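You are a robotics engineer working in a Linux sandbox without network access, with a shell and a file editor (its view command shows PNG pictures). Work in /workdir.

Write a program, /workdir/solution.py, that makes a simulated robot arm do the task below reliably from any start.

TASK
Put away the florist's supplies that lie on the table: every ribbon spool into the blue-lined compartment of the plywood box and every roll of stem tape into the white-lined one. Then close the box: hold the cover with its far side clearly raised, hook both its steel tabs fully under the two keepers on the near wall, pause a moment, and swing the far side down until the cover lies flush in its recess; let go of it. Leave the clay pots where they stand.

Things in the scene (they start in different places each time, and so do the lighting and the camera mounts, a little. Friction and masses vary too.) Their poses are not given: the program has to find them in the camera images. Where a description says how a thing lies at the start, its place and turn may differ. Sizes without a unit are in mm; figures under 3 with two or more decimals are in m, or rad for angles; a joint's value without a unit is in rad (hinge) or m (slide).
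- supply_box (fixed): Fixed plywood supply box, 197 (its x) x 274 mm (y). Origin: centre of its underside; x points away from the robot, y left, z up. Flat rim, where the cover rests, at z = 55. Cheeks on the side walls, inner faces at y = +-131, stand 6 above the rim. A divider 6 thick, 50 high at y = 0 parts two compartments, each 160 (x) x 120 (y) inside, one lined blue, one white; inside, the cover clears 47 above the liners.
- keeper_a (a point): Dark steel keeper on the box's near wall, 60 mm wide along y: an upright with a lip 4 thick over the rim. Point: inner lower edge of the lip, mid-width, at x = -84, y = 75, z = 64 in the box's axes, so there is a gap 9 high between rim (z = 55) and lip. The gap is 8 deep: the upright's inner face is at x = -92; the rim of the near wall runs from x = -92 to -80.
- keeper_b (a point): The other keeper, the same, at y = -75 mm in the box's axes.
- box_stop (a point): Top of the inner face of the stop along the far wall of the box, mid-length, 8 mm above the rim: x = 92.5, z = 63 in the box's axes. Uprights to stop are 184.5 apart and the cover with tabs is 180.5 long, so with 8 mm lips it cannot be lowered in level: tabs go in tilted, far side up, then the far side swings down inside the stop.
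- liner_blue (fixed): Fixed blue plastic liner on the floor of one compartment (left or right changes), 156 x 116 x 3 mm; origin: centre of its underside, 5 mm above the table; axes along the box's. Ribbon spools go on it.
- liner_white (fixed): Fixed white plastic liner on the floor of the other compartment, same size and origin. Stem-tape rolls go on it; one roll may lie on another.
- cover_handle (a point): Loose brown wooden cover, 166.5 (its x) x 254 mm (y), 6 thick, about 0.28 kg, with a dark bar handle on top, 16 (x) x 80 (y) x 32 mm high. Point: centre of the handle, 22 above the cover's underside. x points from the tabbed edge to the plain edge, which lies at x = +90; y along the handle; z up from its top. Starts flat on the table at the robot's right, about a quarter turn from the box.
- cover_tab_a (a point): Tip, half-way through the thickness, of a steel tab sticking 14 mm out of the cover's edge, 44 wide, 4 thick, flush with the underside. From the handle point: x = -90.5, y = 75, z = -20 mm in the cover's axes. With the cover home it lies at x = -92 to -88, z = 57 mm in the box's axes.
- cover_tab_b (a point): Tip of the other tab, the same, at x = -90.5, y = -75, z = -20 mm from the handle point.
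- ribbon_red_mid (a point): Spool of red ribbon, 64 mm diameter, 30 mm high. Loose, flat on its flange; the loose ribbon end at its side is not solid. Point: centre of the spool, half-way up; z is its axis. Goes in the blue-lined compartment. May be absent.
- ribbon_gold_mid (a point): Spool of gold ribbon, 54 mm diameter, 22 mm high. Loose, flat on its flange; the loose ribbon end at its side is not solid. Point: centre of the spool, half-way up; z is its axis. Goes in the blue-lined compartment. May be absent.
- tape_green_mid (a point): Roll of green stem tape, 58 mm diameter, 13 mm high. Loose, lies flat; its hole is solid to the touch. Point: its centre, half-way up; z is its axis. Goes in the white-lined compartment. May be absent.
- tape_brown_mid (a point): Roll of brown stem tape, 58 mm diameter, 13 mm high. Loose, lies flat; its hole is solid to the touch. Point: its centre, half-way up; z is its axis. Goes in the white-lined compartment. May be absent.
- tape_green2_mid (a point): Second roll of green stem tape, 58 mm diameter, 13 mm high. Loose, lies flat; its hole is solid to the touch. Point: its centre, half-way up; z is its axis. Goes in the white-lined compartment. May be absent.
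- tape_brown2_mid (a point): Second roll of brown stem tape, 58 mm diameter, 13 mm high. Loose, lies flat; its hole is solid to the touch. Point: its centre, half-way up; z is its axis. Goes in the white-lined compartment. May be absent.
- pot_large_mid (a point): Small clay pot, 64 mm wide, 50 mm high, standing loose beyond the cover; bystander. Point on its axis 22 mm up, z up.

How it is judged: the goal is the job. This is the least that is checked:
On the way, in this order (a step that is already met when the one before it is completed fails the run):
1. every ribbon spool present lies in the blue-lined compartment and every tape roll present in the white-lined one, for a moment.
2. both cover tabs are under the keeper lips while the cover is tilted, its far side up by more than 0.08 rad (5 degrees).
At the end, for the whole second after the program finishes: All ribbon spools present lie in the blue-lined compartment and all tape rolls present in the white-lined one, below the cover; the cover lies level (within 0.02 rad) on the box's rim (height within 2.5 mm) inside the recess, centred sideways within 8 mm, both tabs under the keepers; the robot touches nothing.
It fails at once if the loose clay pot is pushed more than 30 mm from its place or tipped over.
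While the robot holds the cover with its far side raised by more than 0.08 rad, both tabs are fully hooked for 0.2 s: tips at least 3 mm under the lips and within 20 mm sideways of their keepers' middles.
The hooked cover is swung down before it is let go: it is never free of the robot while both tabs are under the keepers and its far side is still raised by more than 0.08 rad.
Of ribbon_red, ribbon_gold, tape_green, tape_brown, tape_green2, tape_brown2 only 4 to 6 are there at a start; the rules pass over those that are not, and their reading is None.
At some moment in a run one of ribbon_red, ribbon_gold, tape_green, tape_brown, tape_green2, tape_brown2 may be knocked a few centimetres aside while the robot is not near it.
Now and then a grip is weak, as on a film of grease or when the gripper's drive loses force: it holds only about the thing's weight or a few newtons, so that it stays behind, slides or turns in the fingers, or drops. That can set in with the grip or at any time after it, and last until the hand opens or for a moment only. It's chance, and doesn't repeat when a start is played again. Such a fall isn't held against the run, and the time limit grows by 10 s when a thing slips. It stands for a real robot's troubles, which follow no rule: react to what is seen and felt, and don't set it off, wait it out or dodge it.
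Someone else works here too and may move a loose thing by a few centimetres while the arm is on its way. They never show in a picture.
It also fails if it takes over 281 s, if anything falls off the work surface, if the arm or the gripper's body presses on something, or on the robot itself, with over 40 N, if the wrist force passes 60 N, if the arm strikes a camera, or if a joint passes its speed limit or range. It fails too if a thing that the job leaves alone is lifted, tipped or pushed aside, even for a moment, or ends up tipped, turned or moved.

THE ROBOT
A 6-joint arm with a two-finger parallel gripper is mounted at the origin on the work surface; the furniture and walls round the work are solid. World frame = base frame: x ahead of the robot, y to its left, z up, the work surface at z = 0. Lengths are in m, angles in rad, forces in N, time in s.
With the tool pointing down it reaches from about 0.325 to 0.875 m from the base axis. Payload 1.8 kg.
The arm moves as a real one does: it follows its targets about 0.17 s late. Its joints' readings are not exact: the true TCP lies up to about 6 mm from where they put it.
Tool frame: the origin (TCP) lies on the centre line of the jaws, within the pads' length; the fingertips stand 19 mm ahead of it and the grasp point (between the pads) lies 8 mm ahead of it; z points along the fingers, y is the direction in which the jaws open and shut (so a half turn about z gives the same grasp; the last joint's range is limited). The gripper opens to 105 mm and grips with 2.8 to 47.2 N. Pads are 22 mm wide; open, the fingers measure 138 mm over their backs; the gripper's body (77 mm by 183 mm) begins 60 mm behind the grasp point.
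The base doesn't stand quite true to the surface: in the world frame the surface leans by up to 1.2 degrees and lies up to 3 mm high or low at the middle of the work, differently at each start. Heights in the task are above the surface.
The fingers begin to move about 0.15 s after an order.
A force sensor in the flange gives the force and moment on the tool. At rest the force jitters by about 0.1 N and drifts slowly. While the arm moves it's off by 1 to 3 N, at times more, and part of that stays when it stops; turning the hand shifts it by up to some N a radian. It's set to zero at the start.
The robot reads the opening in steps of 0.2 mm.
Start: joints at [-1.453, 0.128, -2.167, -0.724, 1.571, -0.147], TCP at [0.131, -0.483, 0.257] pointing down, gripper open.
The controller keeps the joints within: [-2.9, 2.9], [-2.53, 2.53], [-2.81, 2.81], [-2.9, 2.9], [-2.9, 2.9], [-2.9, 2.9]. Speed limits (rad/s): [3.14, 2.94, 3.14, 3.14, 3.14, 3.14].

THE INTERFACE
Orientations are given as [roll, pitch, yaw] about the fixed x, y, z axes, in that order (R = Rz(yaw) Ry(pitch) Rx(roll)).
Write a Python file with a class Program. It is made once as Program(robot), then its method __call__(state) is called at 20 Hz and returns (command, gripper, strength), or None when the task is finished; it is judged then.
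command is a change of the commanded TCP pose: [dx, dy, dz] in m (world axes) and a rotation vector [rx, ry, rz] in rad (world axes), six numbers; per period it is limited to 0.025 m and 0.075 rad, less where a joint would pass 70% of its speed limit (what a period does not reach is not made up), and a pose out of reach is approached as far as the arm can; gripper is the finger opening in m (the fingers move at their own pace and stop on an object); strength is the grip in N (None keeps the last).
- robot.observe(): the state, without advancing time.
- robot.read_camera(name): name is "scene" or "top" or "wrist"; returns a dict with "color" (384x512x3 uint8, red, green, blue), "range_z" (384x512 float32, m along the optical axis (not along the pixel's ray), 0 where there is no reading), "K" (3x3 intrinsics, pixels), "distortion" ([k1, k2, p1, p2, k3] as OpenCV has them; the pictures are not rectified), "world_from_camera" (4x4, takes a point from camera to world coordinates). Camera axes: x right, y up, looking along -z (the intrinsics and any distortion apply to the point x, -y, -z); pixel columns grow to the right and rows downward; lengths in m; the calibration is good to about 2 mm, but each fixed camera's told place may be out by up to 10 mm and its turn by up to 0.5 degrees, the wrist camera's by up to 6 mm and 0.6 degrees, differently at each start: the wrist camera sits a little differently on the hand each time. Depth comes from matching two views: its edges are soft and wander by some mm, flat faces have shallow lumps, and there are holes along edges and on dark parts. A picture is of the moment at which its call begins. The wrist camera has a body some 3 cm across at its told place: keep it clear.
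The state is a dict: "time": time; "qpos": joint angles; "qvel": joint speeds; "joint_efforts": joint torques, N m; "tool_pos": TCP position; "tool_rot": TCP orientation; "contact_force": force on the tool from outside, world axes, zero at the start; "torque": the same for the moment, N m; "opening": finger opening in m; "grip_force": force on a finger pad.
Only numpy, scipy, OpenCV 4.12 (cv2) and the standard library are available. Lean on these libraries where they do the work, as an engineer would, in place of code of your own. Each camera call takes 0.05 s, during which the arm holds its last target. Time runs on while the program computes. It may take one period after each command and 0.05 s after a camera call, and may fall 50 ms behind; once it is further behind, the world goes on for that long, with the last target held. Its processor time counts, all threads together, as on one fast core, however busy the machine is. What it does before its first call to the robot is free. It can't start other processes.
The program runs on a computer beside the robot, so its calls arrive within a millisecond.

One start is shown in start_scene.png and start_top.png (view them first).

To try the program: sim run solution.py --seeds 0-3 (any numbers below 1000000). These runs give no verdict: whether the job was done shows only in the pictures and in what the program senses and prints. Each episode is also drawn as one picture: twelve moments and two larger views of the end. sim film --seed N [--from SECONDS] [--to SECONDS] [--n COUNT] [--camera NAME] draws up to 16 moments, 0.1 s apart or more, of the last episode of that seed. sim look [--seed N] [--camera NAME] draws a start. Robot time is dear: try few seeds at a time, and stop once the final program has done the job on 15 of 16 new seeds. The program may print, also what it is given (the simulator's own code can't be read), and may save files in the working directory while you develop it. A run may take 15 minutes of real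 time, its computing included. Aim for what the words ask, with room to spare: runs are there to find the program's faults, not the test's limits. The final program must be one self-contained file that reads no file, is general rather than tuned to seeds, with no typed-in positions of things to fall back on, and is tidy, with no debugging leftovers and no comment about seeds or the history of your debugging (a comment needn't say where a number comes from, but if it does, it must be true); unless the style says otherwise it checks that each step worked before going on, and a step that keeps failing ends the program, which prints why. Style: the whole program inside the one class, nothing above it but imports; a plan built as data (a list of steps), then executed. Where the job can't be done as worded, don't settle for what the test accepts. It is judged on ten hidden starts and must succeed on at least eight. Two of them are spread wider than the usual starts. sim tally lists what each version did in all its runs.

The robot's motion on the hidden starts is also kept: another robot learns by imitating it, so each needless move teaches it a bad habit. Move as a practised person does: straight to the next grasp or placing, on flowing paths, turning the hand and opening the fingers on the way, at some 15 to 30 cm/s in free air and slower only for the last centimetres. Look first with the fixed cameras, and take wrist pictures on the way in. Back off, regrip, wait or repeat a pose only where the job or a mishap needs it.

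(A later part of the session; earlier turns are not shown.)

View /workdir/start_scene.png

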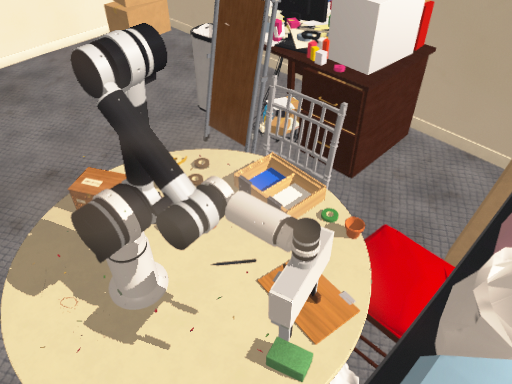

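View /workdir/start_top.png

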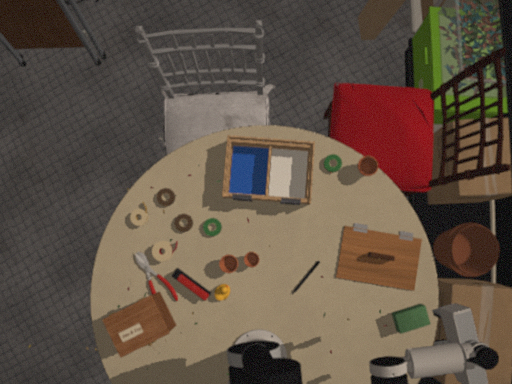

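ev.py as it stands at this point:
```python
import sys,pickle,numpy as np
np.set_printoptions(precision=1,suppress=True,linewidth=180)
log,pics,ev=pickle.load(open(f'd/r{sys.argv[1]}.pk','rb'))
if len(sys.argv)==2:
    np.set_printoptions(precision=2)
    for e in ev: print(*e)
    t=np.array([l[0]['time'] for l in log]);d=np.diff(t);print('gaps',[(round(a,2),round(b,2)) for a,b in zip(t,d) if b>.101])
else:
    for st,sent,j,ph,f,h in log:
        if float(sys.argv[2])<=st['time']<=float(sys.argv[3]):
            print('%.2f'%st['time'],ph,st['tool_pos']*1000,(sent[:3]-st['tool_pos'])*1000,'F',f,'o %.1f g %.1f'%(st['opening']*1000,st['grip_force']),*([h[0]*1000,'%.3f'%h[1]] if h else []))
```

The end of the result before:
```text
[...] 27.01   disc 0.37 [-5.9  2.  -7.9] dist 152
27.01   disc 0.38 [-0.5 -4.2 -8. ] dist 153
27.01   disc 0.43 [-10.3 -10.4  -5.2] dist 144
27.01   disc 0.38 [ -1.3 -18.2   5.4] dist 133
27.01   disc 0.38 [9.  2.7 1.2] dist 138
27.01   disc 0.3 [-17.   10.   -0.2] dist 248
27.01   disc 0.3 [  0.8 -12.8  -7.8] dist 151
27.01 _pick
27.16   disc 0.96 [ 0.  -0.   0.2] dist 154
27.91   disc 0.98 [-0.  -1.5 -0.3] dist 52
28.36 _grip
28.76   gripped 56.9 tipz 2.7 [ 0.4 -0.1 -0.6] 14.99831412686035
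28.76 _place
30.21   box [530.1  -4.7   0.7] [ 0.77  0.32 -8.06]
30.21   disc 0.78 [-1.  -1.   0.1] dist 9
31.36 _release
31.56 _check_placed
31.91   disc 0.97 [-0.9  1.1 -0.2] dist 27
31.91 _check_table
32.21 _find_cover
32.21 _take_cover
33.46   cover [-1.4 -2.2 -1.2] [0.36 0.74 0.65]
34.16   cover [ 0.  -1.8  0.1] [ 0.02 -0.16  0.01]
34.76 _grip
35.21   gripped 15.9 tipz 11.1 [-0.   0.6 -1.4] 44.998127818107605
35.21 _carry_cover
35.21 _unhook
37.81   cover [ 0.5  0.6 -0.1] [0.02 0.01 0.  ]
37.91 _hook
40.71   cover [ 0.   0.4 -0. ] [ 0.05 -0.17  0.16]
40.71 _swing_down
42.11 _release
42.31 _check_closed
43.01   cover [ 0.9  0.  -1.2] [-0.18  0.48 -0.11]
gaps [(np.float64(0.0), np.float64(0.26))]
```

View /workdir/pics/film_20_1.png

```bash
cd /workdir; python3 ev.py 0 37.7 42.6;  python3 ev.py 0 25.7 26.3; python3 ev.py 1 | tail -22
```

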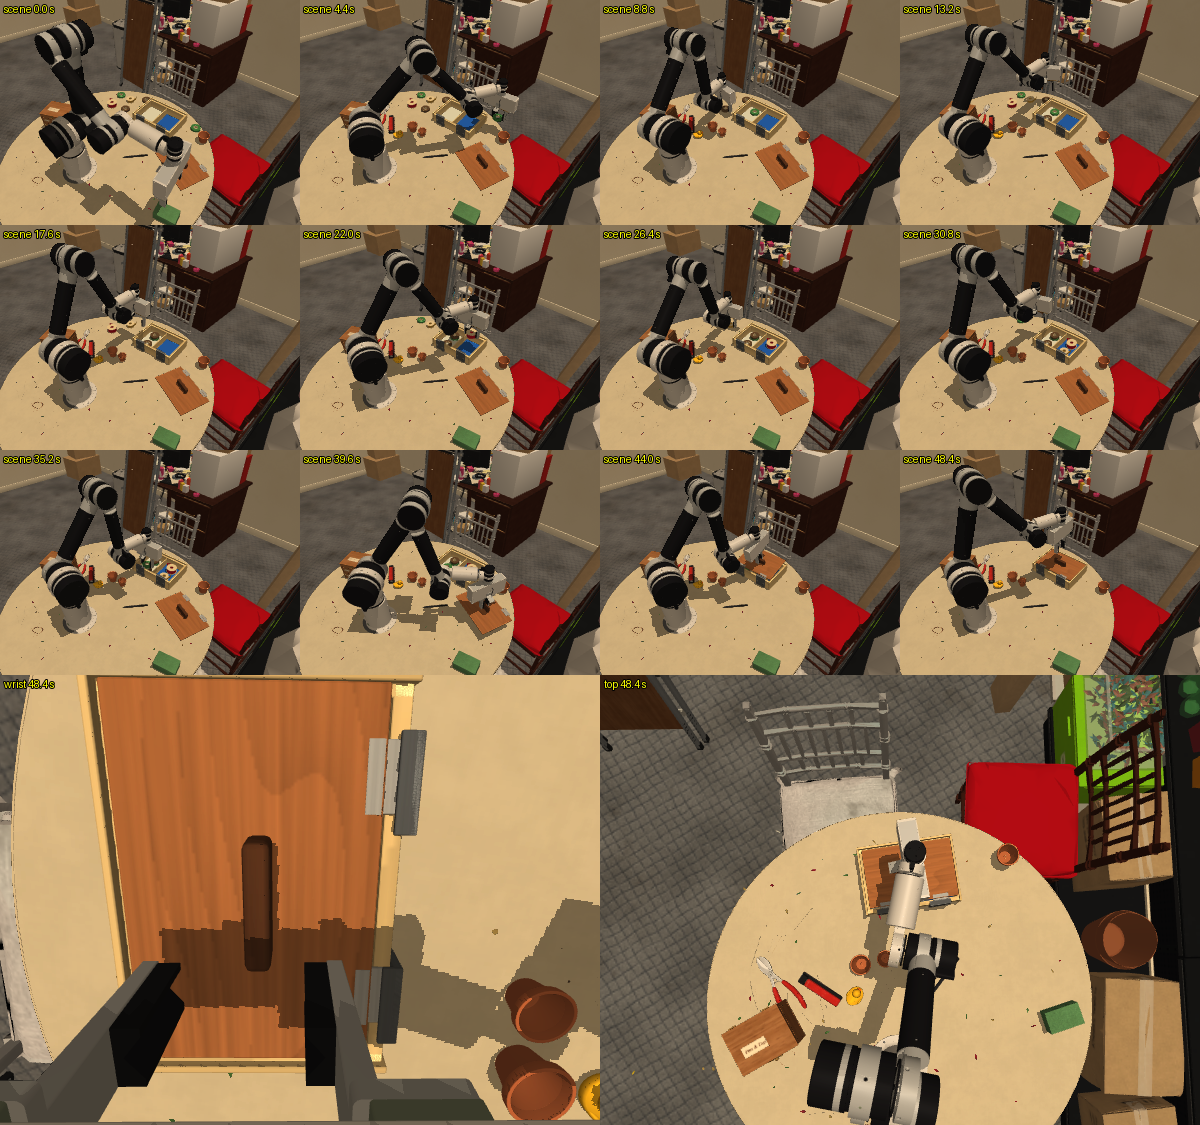

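```text
37.71 _unhook [518.3 -77.1 142.3] [25.4 34.2  1.4] F [ 0.8 -0.8  0.2] o 15.9 g 45.0 [-77.8 -27.   45.6] 0.126
37.76 _unhook [523.1 -69.  142.3] [26.  35.3  1.4] F [ 0.1 -1.   0. ] o 15.9 g 45.0 [-76.6 -23.4  44.7] 0.135
37.81 _unhook [527.8 -60.9 142.3] [26.5 36.3  1.4] F [ 0.1 -0.6  0.3] o 15.9 g 45.0 [-74.5 -19.6  43.9] 0.144
37.91 _hook [537.  -45.  142.2] [21.9 28.7  1.1] F [ 1.1 -1.1  0.7] o 15.9 g 45.0 [-70.6 -12.8  42.3] 0.159
37.96 _hook [540.5 -38.6 141.9] [19.9 25.8  0.5] F [ 1.2 -1.3  0.1] o 15.9 g 45.0 [-69.  -10.4  41.5] 0.164
38.01 _hook [544.2 -32.2 141.9] [16.7 21.6 -1.1] F [ 0.4 -0.4  0.2] o 15.9 g 45.0 [-66.9  -8.2  40.9] 0.171
38.06 _hook [548.1 -25.7 142.1] [12.4 15.8 -3.2] F [ 0.7 -0.2 -0.3] o 15.9 g 45.0 [-64.3  -5.7  40.4] 0.177
38.11 _hook [551.2 -19.9 141.7] [ 8.2 10.2 -5.4] F [ 0.8 -0.7  0.6] o 15.9 g 45.0 [-62.3  -3.4  39.6] 0.182
38.16 _hook [553.1 -15.5 140.7] [ 5.1  6.  -7.5] F [ 0.4 -0.3  0.1] o 15.9 g 45.0 [-61.   -1.6  38.3] 0.185
38.21 _hook [554.  -12.6 139.3] [ 2.9  3.3 -9.4] F [ 0.8 -0.5  0. ] o 15.9 g 45.0 [-60.5  -0.5  36.7] 0.187
38.26 _hook [554.6 -11.  137.8] [  0.9   1.9 -11.1] F [ 0.1 -0.1 -0.2] o 15.9 g 45.0 [-59.9  -0.1  34.9] 0.190
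38.31 _hook [555.3 -10.4 136.2] [ -1.    1.5 -12.6] F [ 0.4 -0.4 -0.2] o 15.9 g 45.0 [-59.2  -0.   33. ] 0.193
38.36 _hook [556.  -10.2 134.2] [ -2.8   1.5 -13.5] F [ 0.1 -0.6  0.3] o 15.9 g 45.0 [-58.3  -0.2  30.7] 0.197
38.41 _hook [556.6 -10.2 131.9] [ -4.6   1.8 -13.8] F [ 0.4 -1.   0.1] o 15.9 g 45.0 [-57.6  -0.4  28.2] 0.200
38.46 _hook [557.2 -10.3 129.6] [ -6.3   2.  -13.7] F [ 0.4 -0.4  0.1] o 15.9 g 45.0 [-56.8  -0.6  25.5] 0.203
38.51 _hook [557.  -10.3 126.9] [ -7.3   2.2 -13. ] F [ 0.5 -0.8  0.2] o 15.9 g 45.0 [-56.9  -0.7  22.7] 0.205
38.56 _hook [555.6 -10.  123.6] [ -7.    2.1 -11.5] F [ 0.3 -0.6 -0.1] o 15.9 g 45.0 [-58.3  -0.7  19.5] 0.204
38.61 _hook [553.8  -9.7 120.3] [-6.3  1.9 -9.8] F [-0.2 -0.2 -0.7] o 15.9 g 45.0 [-60.2  -0.7  16.3] 0.202
38.66 _hook [552.2  -9.3 117.6] [-5.7  1.7 -8.5] F [-0.  -0.1 -0.4] o 15.9 g 45.0 [-62.   -0.6  13.7] 0.201
38.71 _hook [550.7  -9.  115.3] [-5.   1.6 -7.4] F [ 0.7 -0.2 -0.3] o 15.9 g 45.0 [-63.4  -0.6  11.5] 0.201
38.76 _hook [549.4  -8.7 113.5] [-4.4  1.4 -6.4] F [ 1.  -0.7  0. ] o 15.9 g 45.0 [-64.7  -0.6   9.6] 0.201
38.81 _hook [548.3  -8.5 111.9] [-3.7  1.2 -5.5] F [ 0.3 -0.3 -0.4] o 15.9 g 45.0 [-65.9  -0.5   8.1] 0.201
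38.86 _hook [547.2  -8.3 110.5] [-3.1  1.1 -4.5] F [0. 0. 0.] o 15.9 g 45.0 [-67.   -0.5   6.7] 0.201
38.91 _hook [546.3  -8.1 109.4] [-2.6  1.  -3.5] F [ 0.4 -0.3 -0.3] o 15.9 g 45.0 [-67.9  -0.5   5.5] 0.200
38.96 _hook [545.6  -8.  108.4] [-2.5  1.  -2.8] F [ 0.9  0.4 -0. ] o 15.9 g 45.0 [-68.6  -0.4   4.6] 0.200
39.01 _hook [545.   -7.9 107.7] [-2.7  1.  -2.3] F [ 0.4 -0.1 -0.1] o 15.9 g 45.0 [-69.2  -0.4   3.9] 0.200
39.06 _hook [544.4  -7.8 107.3] [-3.2  1.1 -2. ] F [ 0.4  0.2 -0.2] o 15.9 g 45.0 [-69.8  -0.4   3.4] 0.200
39.11 _hook [543.9  -7.7 107. ] [-3.9  1.2 -2. ] F [ 0.2  0.6 -0.5] o 15.9 g 45.0 [-70.3  -0.4   3.1] 0.201
39.16 _hook [543.2  -7.5 106.9] [-4.5  1.3 -2. ] F [ 0.3  0.2 -0.3] o 15.9 g 45.0 [-71.   -0.4   3. ] 0.201
39.21 _hook [542.4  -7.4 106.7] [-4.9  1.4 -1.9] F [ 0.1  0.2 -0.2] o 15.9 g 45.0 [-71.8  -0.3   2.8] 0.201
39.26 _hook [541.4  -7.2 106.5] [-5.1  1.4 -1.9] F [ 0.5  0.1 -0.5] o 15.9 g 45.0 [-72.8  -0.3   2.6] 0.201
39.31 _hook [540.3  -7.  106.3] [-5.2  1.4 -1.7] F [ 0.4 -0.  -0.3] o 15.9 g 45.0 [-74.   -0.3   2.4] 0.201
39.36 _hook [539.   -6.8 106.1] [-5.2  1.4 -1.5] F [ 0.2  0.5 -0.2] o 15.9 g 45.0 [-75.3  -0.2   2.1] 0.201
39.41 _hook [537.8  -6.5 105.9] [-5.2  1.4 -1.3] F [ 0.6 -0.2 -0.3] o 15.9 g 45.0 [-76.5  -0.2   2. ] 0.201
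39.46 _hook [536.5  -6.3 105.7] [-5.2  1.4 -1.1] F [0.4 0.3 0.1] o 15.9 g 45.0 [-77.8  -0.2   1.8] 0.200
39.51 _hook [535.3  -6.1 105.4] [-5.1  1.4 -0.8] F [ 0.1  0.  -0.6] o 15.9 g 45.0 [-79.1  -0.1   1.5] 0.200
39.56 _hook [534.   -5.9 105.2] [-5.1  1.3 -0.6] F [ 0.6  0.  -0.5] o 15.9 g 45.0 [-80.4  -0.1   1.3] 0.200
39.61 _hook [532.7  -5.7 105. ] [-5.   1.3 -0.3] F [0.7 0.5 0. ] o 15.9 g 45.0 [-81.8  -0.1   1.1] 0.199
39.66 _hook [531.3  -5.5 104.7] [-4.8  1.3  0.1] F [ 0.4  0.2 -0.1] o 15.9 g 45.0 [-83.1  -0.1   0.9] 0.199
39.71 _hook [530.   -5.3 104.4] [-4.5  1.2  0.4] F [ 0.7 -0.2 -0.4] o 15.9 g 45.0 [-84.5  -0.    0.6] 0.198
39.76 _hook [528.7  -5.1 104.2] [-4.1  1.1  0.8] F [ 0.1 -0.5  0. ] o 15.9 g 45.0 [-85.9  -0.    0.4] 0.198
39.81 _hook [527.4  -4.8 103.9] [-3.6  1.   1.1] F [ 0.  -0.5 -0.4] o 15.9 g 45.0 [-87.2   0.    0.2] 0.197
39.86 _hook [526.2  -4.7 103.6] [-3.1  1.   1.4] F [ 0.3  0.2 -0. ] o 15.9 g 45.0 [-88.5   0.   -0. ] 0.196
39.91 _hook [525.1  -4.5 103.4] [-2.7  0.9  1.6] F [ 0.6 -0.3  1.3] o 15.9 g 45.0 [-89.6   0.   -0.2] 0.196
39.96 _hook [524.2  -4.3 103.4] [-2.4  0.8  1.7] F [0.5 0.2 1.4] o 15.9 g 45.0 [-90.5   0.   -0.3] 0.196
40.01 _hook [523.5  -4.2 103.4] [-2.3  0.8  1.7] F [ 0.9 -0.2  1.7] o 15.9 g 45.0 [-91.2   0.1  -0.3] 0.196
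40.06 _hook [522.7  -4.1 103.5] [-2.1  0.8  1.6] F [0.5 0.1 0.2] o 15.9 g 45.0 [-92.    0.1  -0.2] 0.196
40.11 _hook [521.9  -4.  103.7] [-2.   0.7  1.4] F [ 0.4 -0.1 -0.7] o 15.9 g 45.0 [-92.8   0.1   0.1] 0.196
40.16 _hook [521.6  -3.9 104.4] [-2.3  0.8  0.7] F [ 3.1 -0.5 -1. ] o 15.9 g 45.0 [-93.1   0.1   0.6] 0.198
40.21 _hook [521.5  -3.9 105.2] [-2.8  0.8 -0.1] F [ 4.7 -0.7 -1.2] o 15.9 g 45.0 [-93.1   0.1   1.3] 0.200
40.26 _hook [521.3  -3.9 105.9] [-0.  0.  0.] F [ 6.6 -1.  -1.3] o 15.9 g 45.0 [-93.2   0.1   1.8] 0.202
40.31 _hook [521.2  -3.9 106.6] [ 0.1 -0.  -0.6] F [ 8.5 -1.2 -2.1] o 15.9 g 45.1 [-93.2   0.1   2.3] 0.204
40.36 _hook [521.1  -3.9 106.9] [ 0.2 -0.  -1. ] F [ 7.8 -1.  -1.9] o 15.9 g 45.1 [-93.2   0.1   2.6] 0.205
40.41 _hook [521.2  -3.9 107.1] [ 0.1 -0.  -1.2] F [ 6.  -0.7 -1.6] o 15.9 g 45.0 [-93.1   0.1   2.7] 0.205
40.46 _hook [521.2  -3.9 107.3] [ 0.1 -0.  -1.3] F [ 5.4 -0.5 -1.1] o 15.9 g 45.0 [-93.1   0.1   2.9] 0.205
40.51 _hook [521.2  -3.9 107.3] [ 0.1 -0.  -1.4] F [ 4.8 -0.6 -1.2] o 15.9 g 45.0 [-93.1   0.1   2.9] 0.205
40.56 _hook [521.2  -3.9 107.4] [ 0.1 -0.  -1.4] F [ 4.9 -0.6 -1.2] o 15.9 g 45.0 [-93.1   0.    2.9] 0.205
40.61 _hook [521.2  -3.9 107.4] [ 0.1 -0.  -1.5] F [ 4.7 -0.5 -1.5] o 15.9 g 45.0 [-93.1   0.    3. ] 0.205
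40.66 _hook [521.2  -3.9 107.4] [ 0.1 -0.  -1.5] F [ 4.8 -0.6 -1. ] o 15.9 g 45.0 [-93.1   0.    3. ] 0.205
40.71 _swing_down [521.2  -3.9 107.5] [ 0.3 -0.1 -1.8] F [ 3.8 -0.4 -1. ] o 15.9 g 45.0 [-92.9   0.2   2.8] 0.208
40.81 _swing_down [521.3  -3.8 107.6] [ 0.5 -0.2 -2.2] F [ 3.6 -0.8 -0.8] o 15.9 g 45.0 [-92.9   0.2   2.8] 0.209
40.86 _swing_down [521.3  -3.8 107.5] [ 0.9 -0.4 -2.7] F [ 7.2 -1.3  0.9] o 15.9 g 45.0 [-92.9   0.2   2.8] 0.208
40.91 _swing_down [521.2  -3.7 107.5] [ 1.5 -0.5 -3.3] F [12.7 -2.3  1.4] o 15.9 g 45.0 [-93.1   0.3   2.9] 0.207
40.96 _swing_down [521.2  -3.8 107.4] [ 1.9 -0.7 -4. ] F [13.6 -2.6  0.7] o 15.9 g 45.1 [-93.1   0.3   3.1] 0.204
41.01 _swing_down [521.5  -3.8 107. ] [ 2.3 -0.8 -4.4] F [13.1 -2.2  0.4] o 15.9 g 45.1 [-93.2   0.3   3.1] 0.199
41.06 _swing_down [521.8  -3.8 106.4] [ 2.5 -0.8 -4.8] F [12.8 -2.3  0.1] o 15.9 g 45.1 [-93.2   0.3   3.1] 0.193
41.11 _swing_down [522.1  -3.9 105.7] [ 2.6 -0.9 -5.1] F [12.5 -2.   0.3] o 15.9 g 45.1 [-93.2   0.3   3. ] 0.185
41.16 _swing_down [522.5  -3.9 104.9] [ 2.6 -0.9 -5.2] F [12.4 -2.1  0.3] o 15.9 g 45.1 [-93.2   0.3   3. ] 0.175
41.21 _swing_down [523.   -4.  104.1] [ 2.6 -0.8 -5.4] F [11.2 -1.3 -0. ] o 15.9 g 45.1 [-93.2   0.3   3. ] 0.166
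41.26 _swing_down [523.4  -4.1 103.2] [ 2.6 -0.8 -5.6] F [11.2 -0.9  0.3] o 15.9 g 45.0 [-93.2   0.3   3. ] 0.156
41.31 _swing_down [523.8  -4.1 102.3] [ 2.5 -0.8 -5.8] F [11.1 -0.4  0.3] o 15.9 g 45.0 [-93.2   0.3   3. ] 0.146
41.36 _swing_down [524.3  -4.2 101.4] [ 2.5 -0.8 -5.9] F [10.  -0.5  0.7] o 15.9 g 45.0 [-93.2   0.3   2.9] 0.136
41.41 _swing_down [524.7  -4.3 100.4] [ 2.5 -0.8 -5.9] F [ 9.9 -0.8  1.5] o 15.9 g 45.0 [-93.2   0.3   2.7] 0.126
41.46 _swing_down [525.1  -4.3  99.3] [ 2.5 -0.7 -5.9] F [ 9.9 -1.5  0.9] o 15.9 g 45.0 [-93.2   0.3   2.6] 0.115
41.51 _swing_down [525.5  -4.4  98.2] [ 2.4 -0.7 -5.9] F [ 9.1 -1.   1.5] o 15.9 g 45.0 [-93.2   0.3   2.4] 0.105
41.56 _swing_down [525.8  -4.4  97.1] [ 2.4 -0.7 -5.9] F [ 9.1 -1.2  2.2] o 15.9 g 45.0 [-93.2   0.3   2.3] 0.094
41.61 _swing_down [526.2  -4.5  96. ] [ 2.4 -0.7 -5.9] F [ 9.6 -1.4  1.9] o 15.9 g 45.0 [-93.3   0.3   2.1] 0.084
41.66 _swing_down [526.6  -4.6  94.9] [ 2.4 -0.6 -5.9] F [ 9.2 -0.9  1.7] o 15.9 g 45.0 [-93.3   0.3   1.9] 0.074
41.71 _swing_down [526.9  -4.6  93.8] [ 2.3 -0.6 -5.6] F [ 9.1 -1.5  1.5] o 15.9 g 45.0 [-93.3   0.3   1.7] 0.063
41.76 _swing_down [527.3  -4.7  92.7] [ 2.2 -0.6 -5.3] F [ 9.  -0.6  1.9] o 15.9 g 45.0 [-93.3   0.3   1.6] 0.052
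41.81 _swing_down [527.6  -4.8  91.6] [ 2.  -0.5 -4.8] F [ 8.5 -0.4  1.1] o 15.9 g 45.0 [-93.3   0.2   1.4] 0.042
41.86 _swing_down [527.9  -4.8  90.6] [ 1.9 -0.4 -4.1] F [ 8.1 -0.9  1.8] o 15.9 g 45.0 [-93.4   0.2   1.3] 0.033
41.91 _swing_down [528.1  -4.9  89.7] [ 1.7 -0.4 -3.4] F [ 8.5 -0.8  1.7] o 15.9 g 45.0 [-93.4   0.2   1.1] 0.024
41.96 _swing_down [528.3  -5.   89. ] [ 1.5 -0.3 -2.6] F [ 8.3 -1.   1.9] o 15.9 g 45.0 [-93.4   0.1   1. ] 0.017
42.01 _swing_down [528.5  -5.   88.4] [ 1.3 -0.3 -2.1] F [ 8.3 -0.7  1.6] o 15.9 g 45.0 [-93.4   0.1   1. ] 0.012
42.06 _swing_down [528.6  -5.   88. ] [ 1.2 -0.3 -1.7] F [ 8.4 -0.8  1.6] o 15.9 g 45.0 [-93.4   0.1   0.9] 0.008
42.11 _release [528.7  -5.1  87.7] [ 1.1 -0.2 -1.4] F [ 8.2 -0.7  1.7] o 15.9 g 45.0
42.16 _release [528.7  -5.1  87.6] [ 1.1 -0.2 -1.3] F [ 8.6 -0.7  1.3] o 15.9 g 45.0
42.21 _release [528.7  -5.1  87.5] [ 1.1 -0.2 -1.2] F [ 8.9 -0.2  1.4] o 15.9 g 45.0
42.26 _release [528.7  -5.1  87.4] [ 1.1 -0.2 -1.1] F [ 8.5 -0.6  1.6] o 15.9 g 45.0
42.31 _check_closed [528.   -5.1  86.7] [ 1.8 -0.2  0.8] F [0. 0. 0.] o 19.9 g 0.0
42.36 _check_closed [527.6  -5.1  86.3] [ 2.3 -0.2  4.2] F [-0.4 -0.3 -0. ] o 27.5 g 0.0
42.41 _check_closed [527.3  -5.2  86.1] [ 2.5 -0.1  9. ] F [-0.2  0.2  0.1] o 36.6 g 0.0
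42.46 _check_closed [526.9  -5.2  86.1] [ 3.  -0.1 15.3] F [-0.2 -0.  -0.3] o 44.8 g 0.0
42.51 _check_closed [526.8  -5.3  87.2] [ 3.  -0.  22.1] F [-0.2 -0.1 -0.2] o 48.2 g 0.0
42.56 _check_closed [527.2  -5.4  89.9] [ 2.6  0.1 28.9] F [-0.5  0.3 -0.3] o 49.4 g 0.0
25.71 _grip [489.2 353.5  25.7] [-0.2  0.4 -1.5] F [ 0.2 -0.7 -0.8] o 57.1 g 15.2
25.76 _place [489.2 353.5  25.7] [-0.2  0.4  0.3] F [ 0.3 -0.4 -0.5] o 56.9 g 15.0
25.81 _place [489.2 353.5  25.7] [-0.2  0.4  4.4] F [ 0.2 -0.3 -0.3] o 56.9 g 15.0
25.86 _place [489.2 353.5  25.7] [-0.2  0.4 10.8] F [-0.  -0.1 -0.2] o 56.9 g 15.0
25.91 _place [489.2 353.5  25.7] [-0.2  0.4 19.5] F [-0.  -0.2 -0.1] o 56.9 g 15.0
25.96 _place [489.3 353.6  26.2] [-0.3  0.3 30.1] F [ 0.  -0.4 -0.6] o 57.3 g 2.8
26.01 _place [489.1 353.4  28.3] [-0.1  0.5 41.4] F [-0.3 -0.2 -1. ] o 57.3 g 1.8
26.06 _place [489.4 353.6  33.7] [-0.4  0.3 50. ] F [-0.2 -0.2 -0.7] o 56.5 g 0.4
26.11 _release [490.6 354.3  42.7] [-1.6 -0.3 53.3] F [ 1.  -0.5  0.1] o 38.2 g 0.0
26.16 _release [491.8 355.   54.3] [-2.8 -1.1 51.6] F [ 1.4 -0.7 -1.6] o 18.9 g 0.0
26.21 _release [492.6 355.4  67.2] [-3.6 -1.4 46.2] F [ 0.2 -0.3 -0.8] o 6.6 g 0.0
26.26 _release [493.2 355.7  80.8] [-4.2 -1.8 37.9] F [0.3 0.1 0.3] o 2.4 g 0.0
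34.35   box [540.1 -39.2  -3.4] [0.21 1.21 7.95]
34.35   disc 0.79 [ 0. -0.  0.] dist 8
35.45 _release
35.65 _check_placed
35.95   disc 0.97 [ 1.   0.1 -0.1] dist 18
35.95 _check_table
36.25 _find_cover
36.25 _take_cover
37.3   cover [-12.2   5.7   3.2] [ 0.49 -1.22  0.07]
38.0   cover [0.1 0.5 0.2] [-0.04 -0.04  0.02]
38.6 _grip
39.05   gripped 15.9 tipz 12.4 [-0.3 -0.2 -2.3] 44.994773268699646
39.05 _carry_cover
39.05 _unhook
41.75   cover [-0.6 -0.4 -0. ] [-0.06  0.01 -0.78]
41.85 _hook
44.6   cover [ 0.1  0.  -0.7] [-0.93 -0.5  -0.18]
44.6 _swing_down
46.0 _release
46.2 _check_closed
46.9   cover [ 0.5  0.9 -1.8] [-0.09  0.43  0.22]
gaps [(np.float64(0.0), np.float64(0.2))]
```

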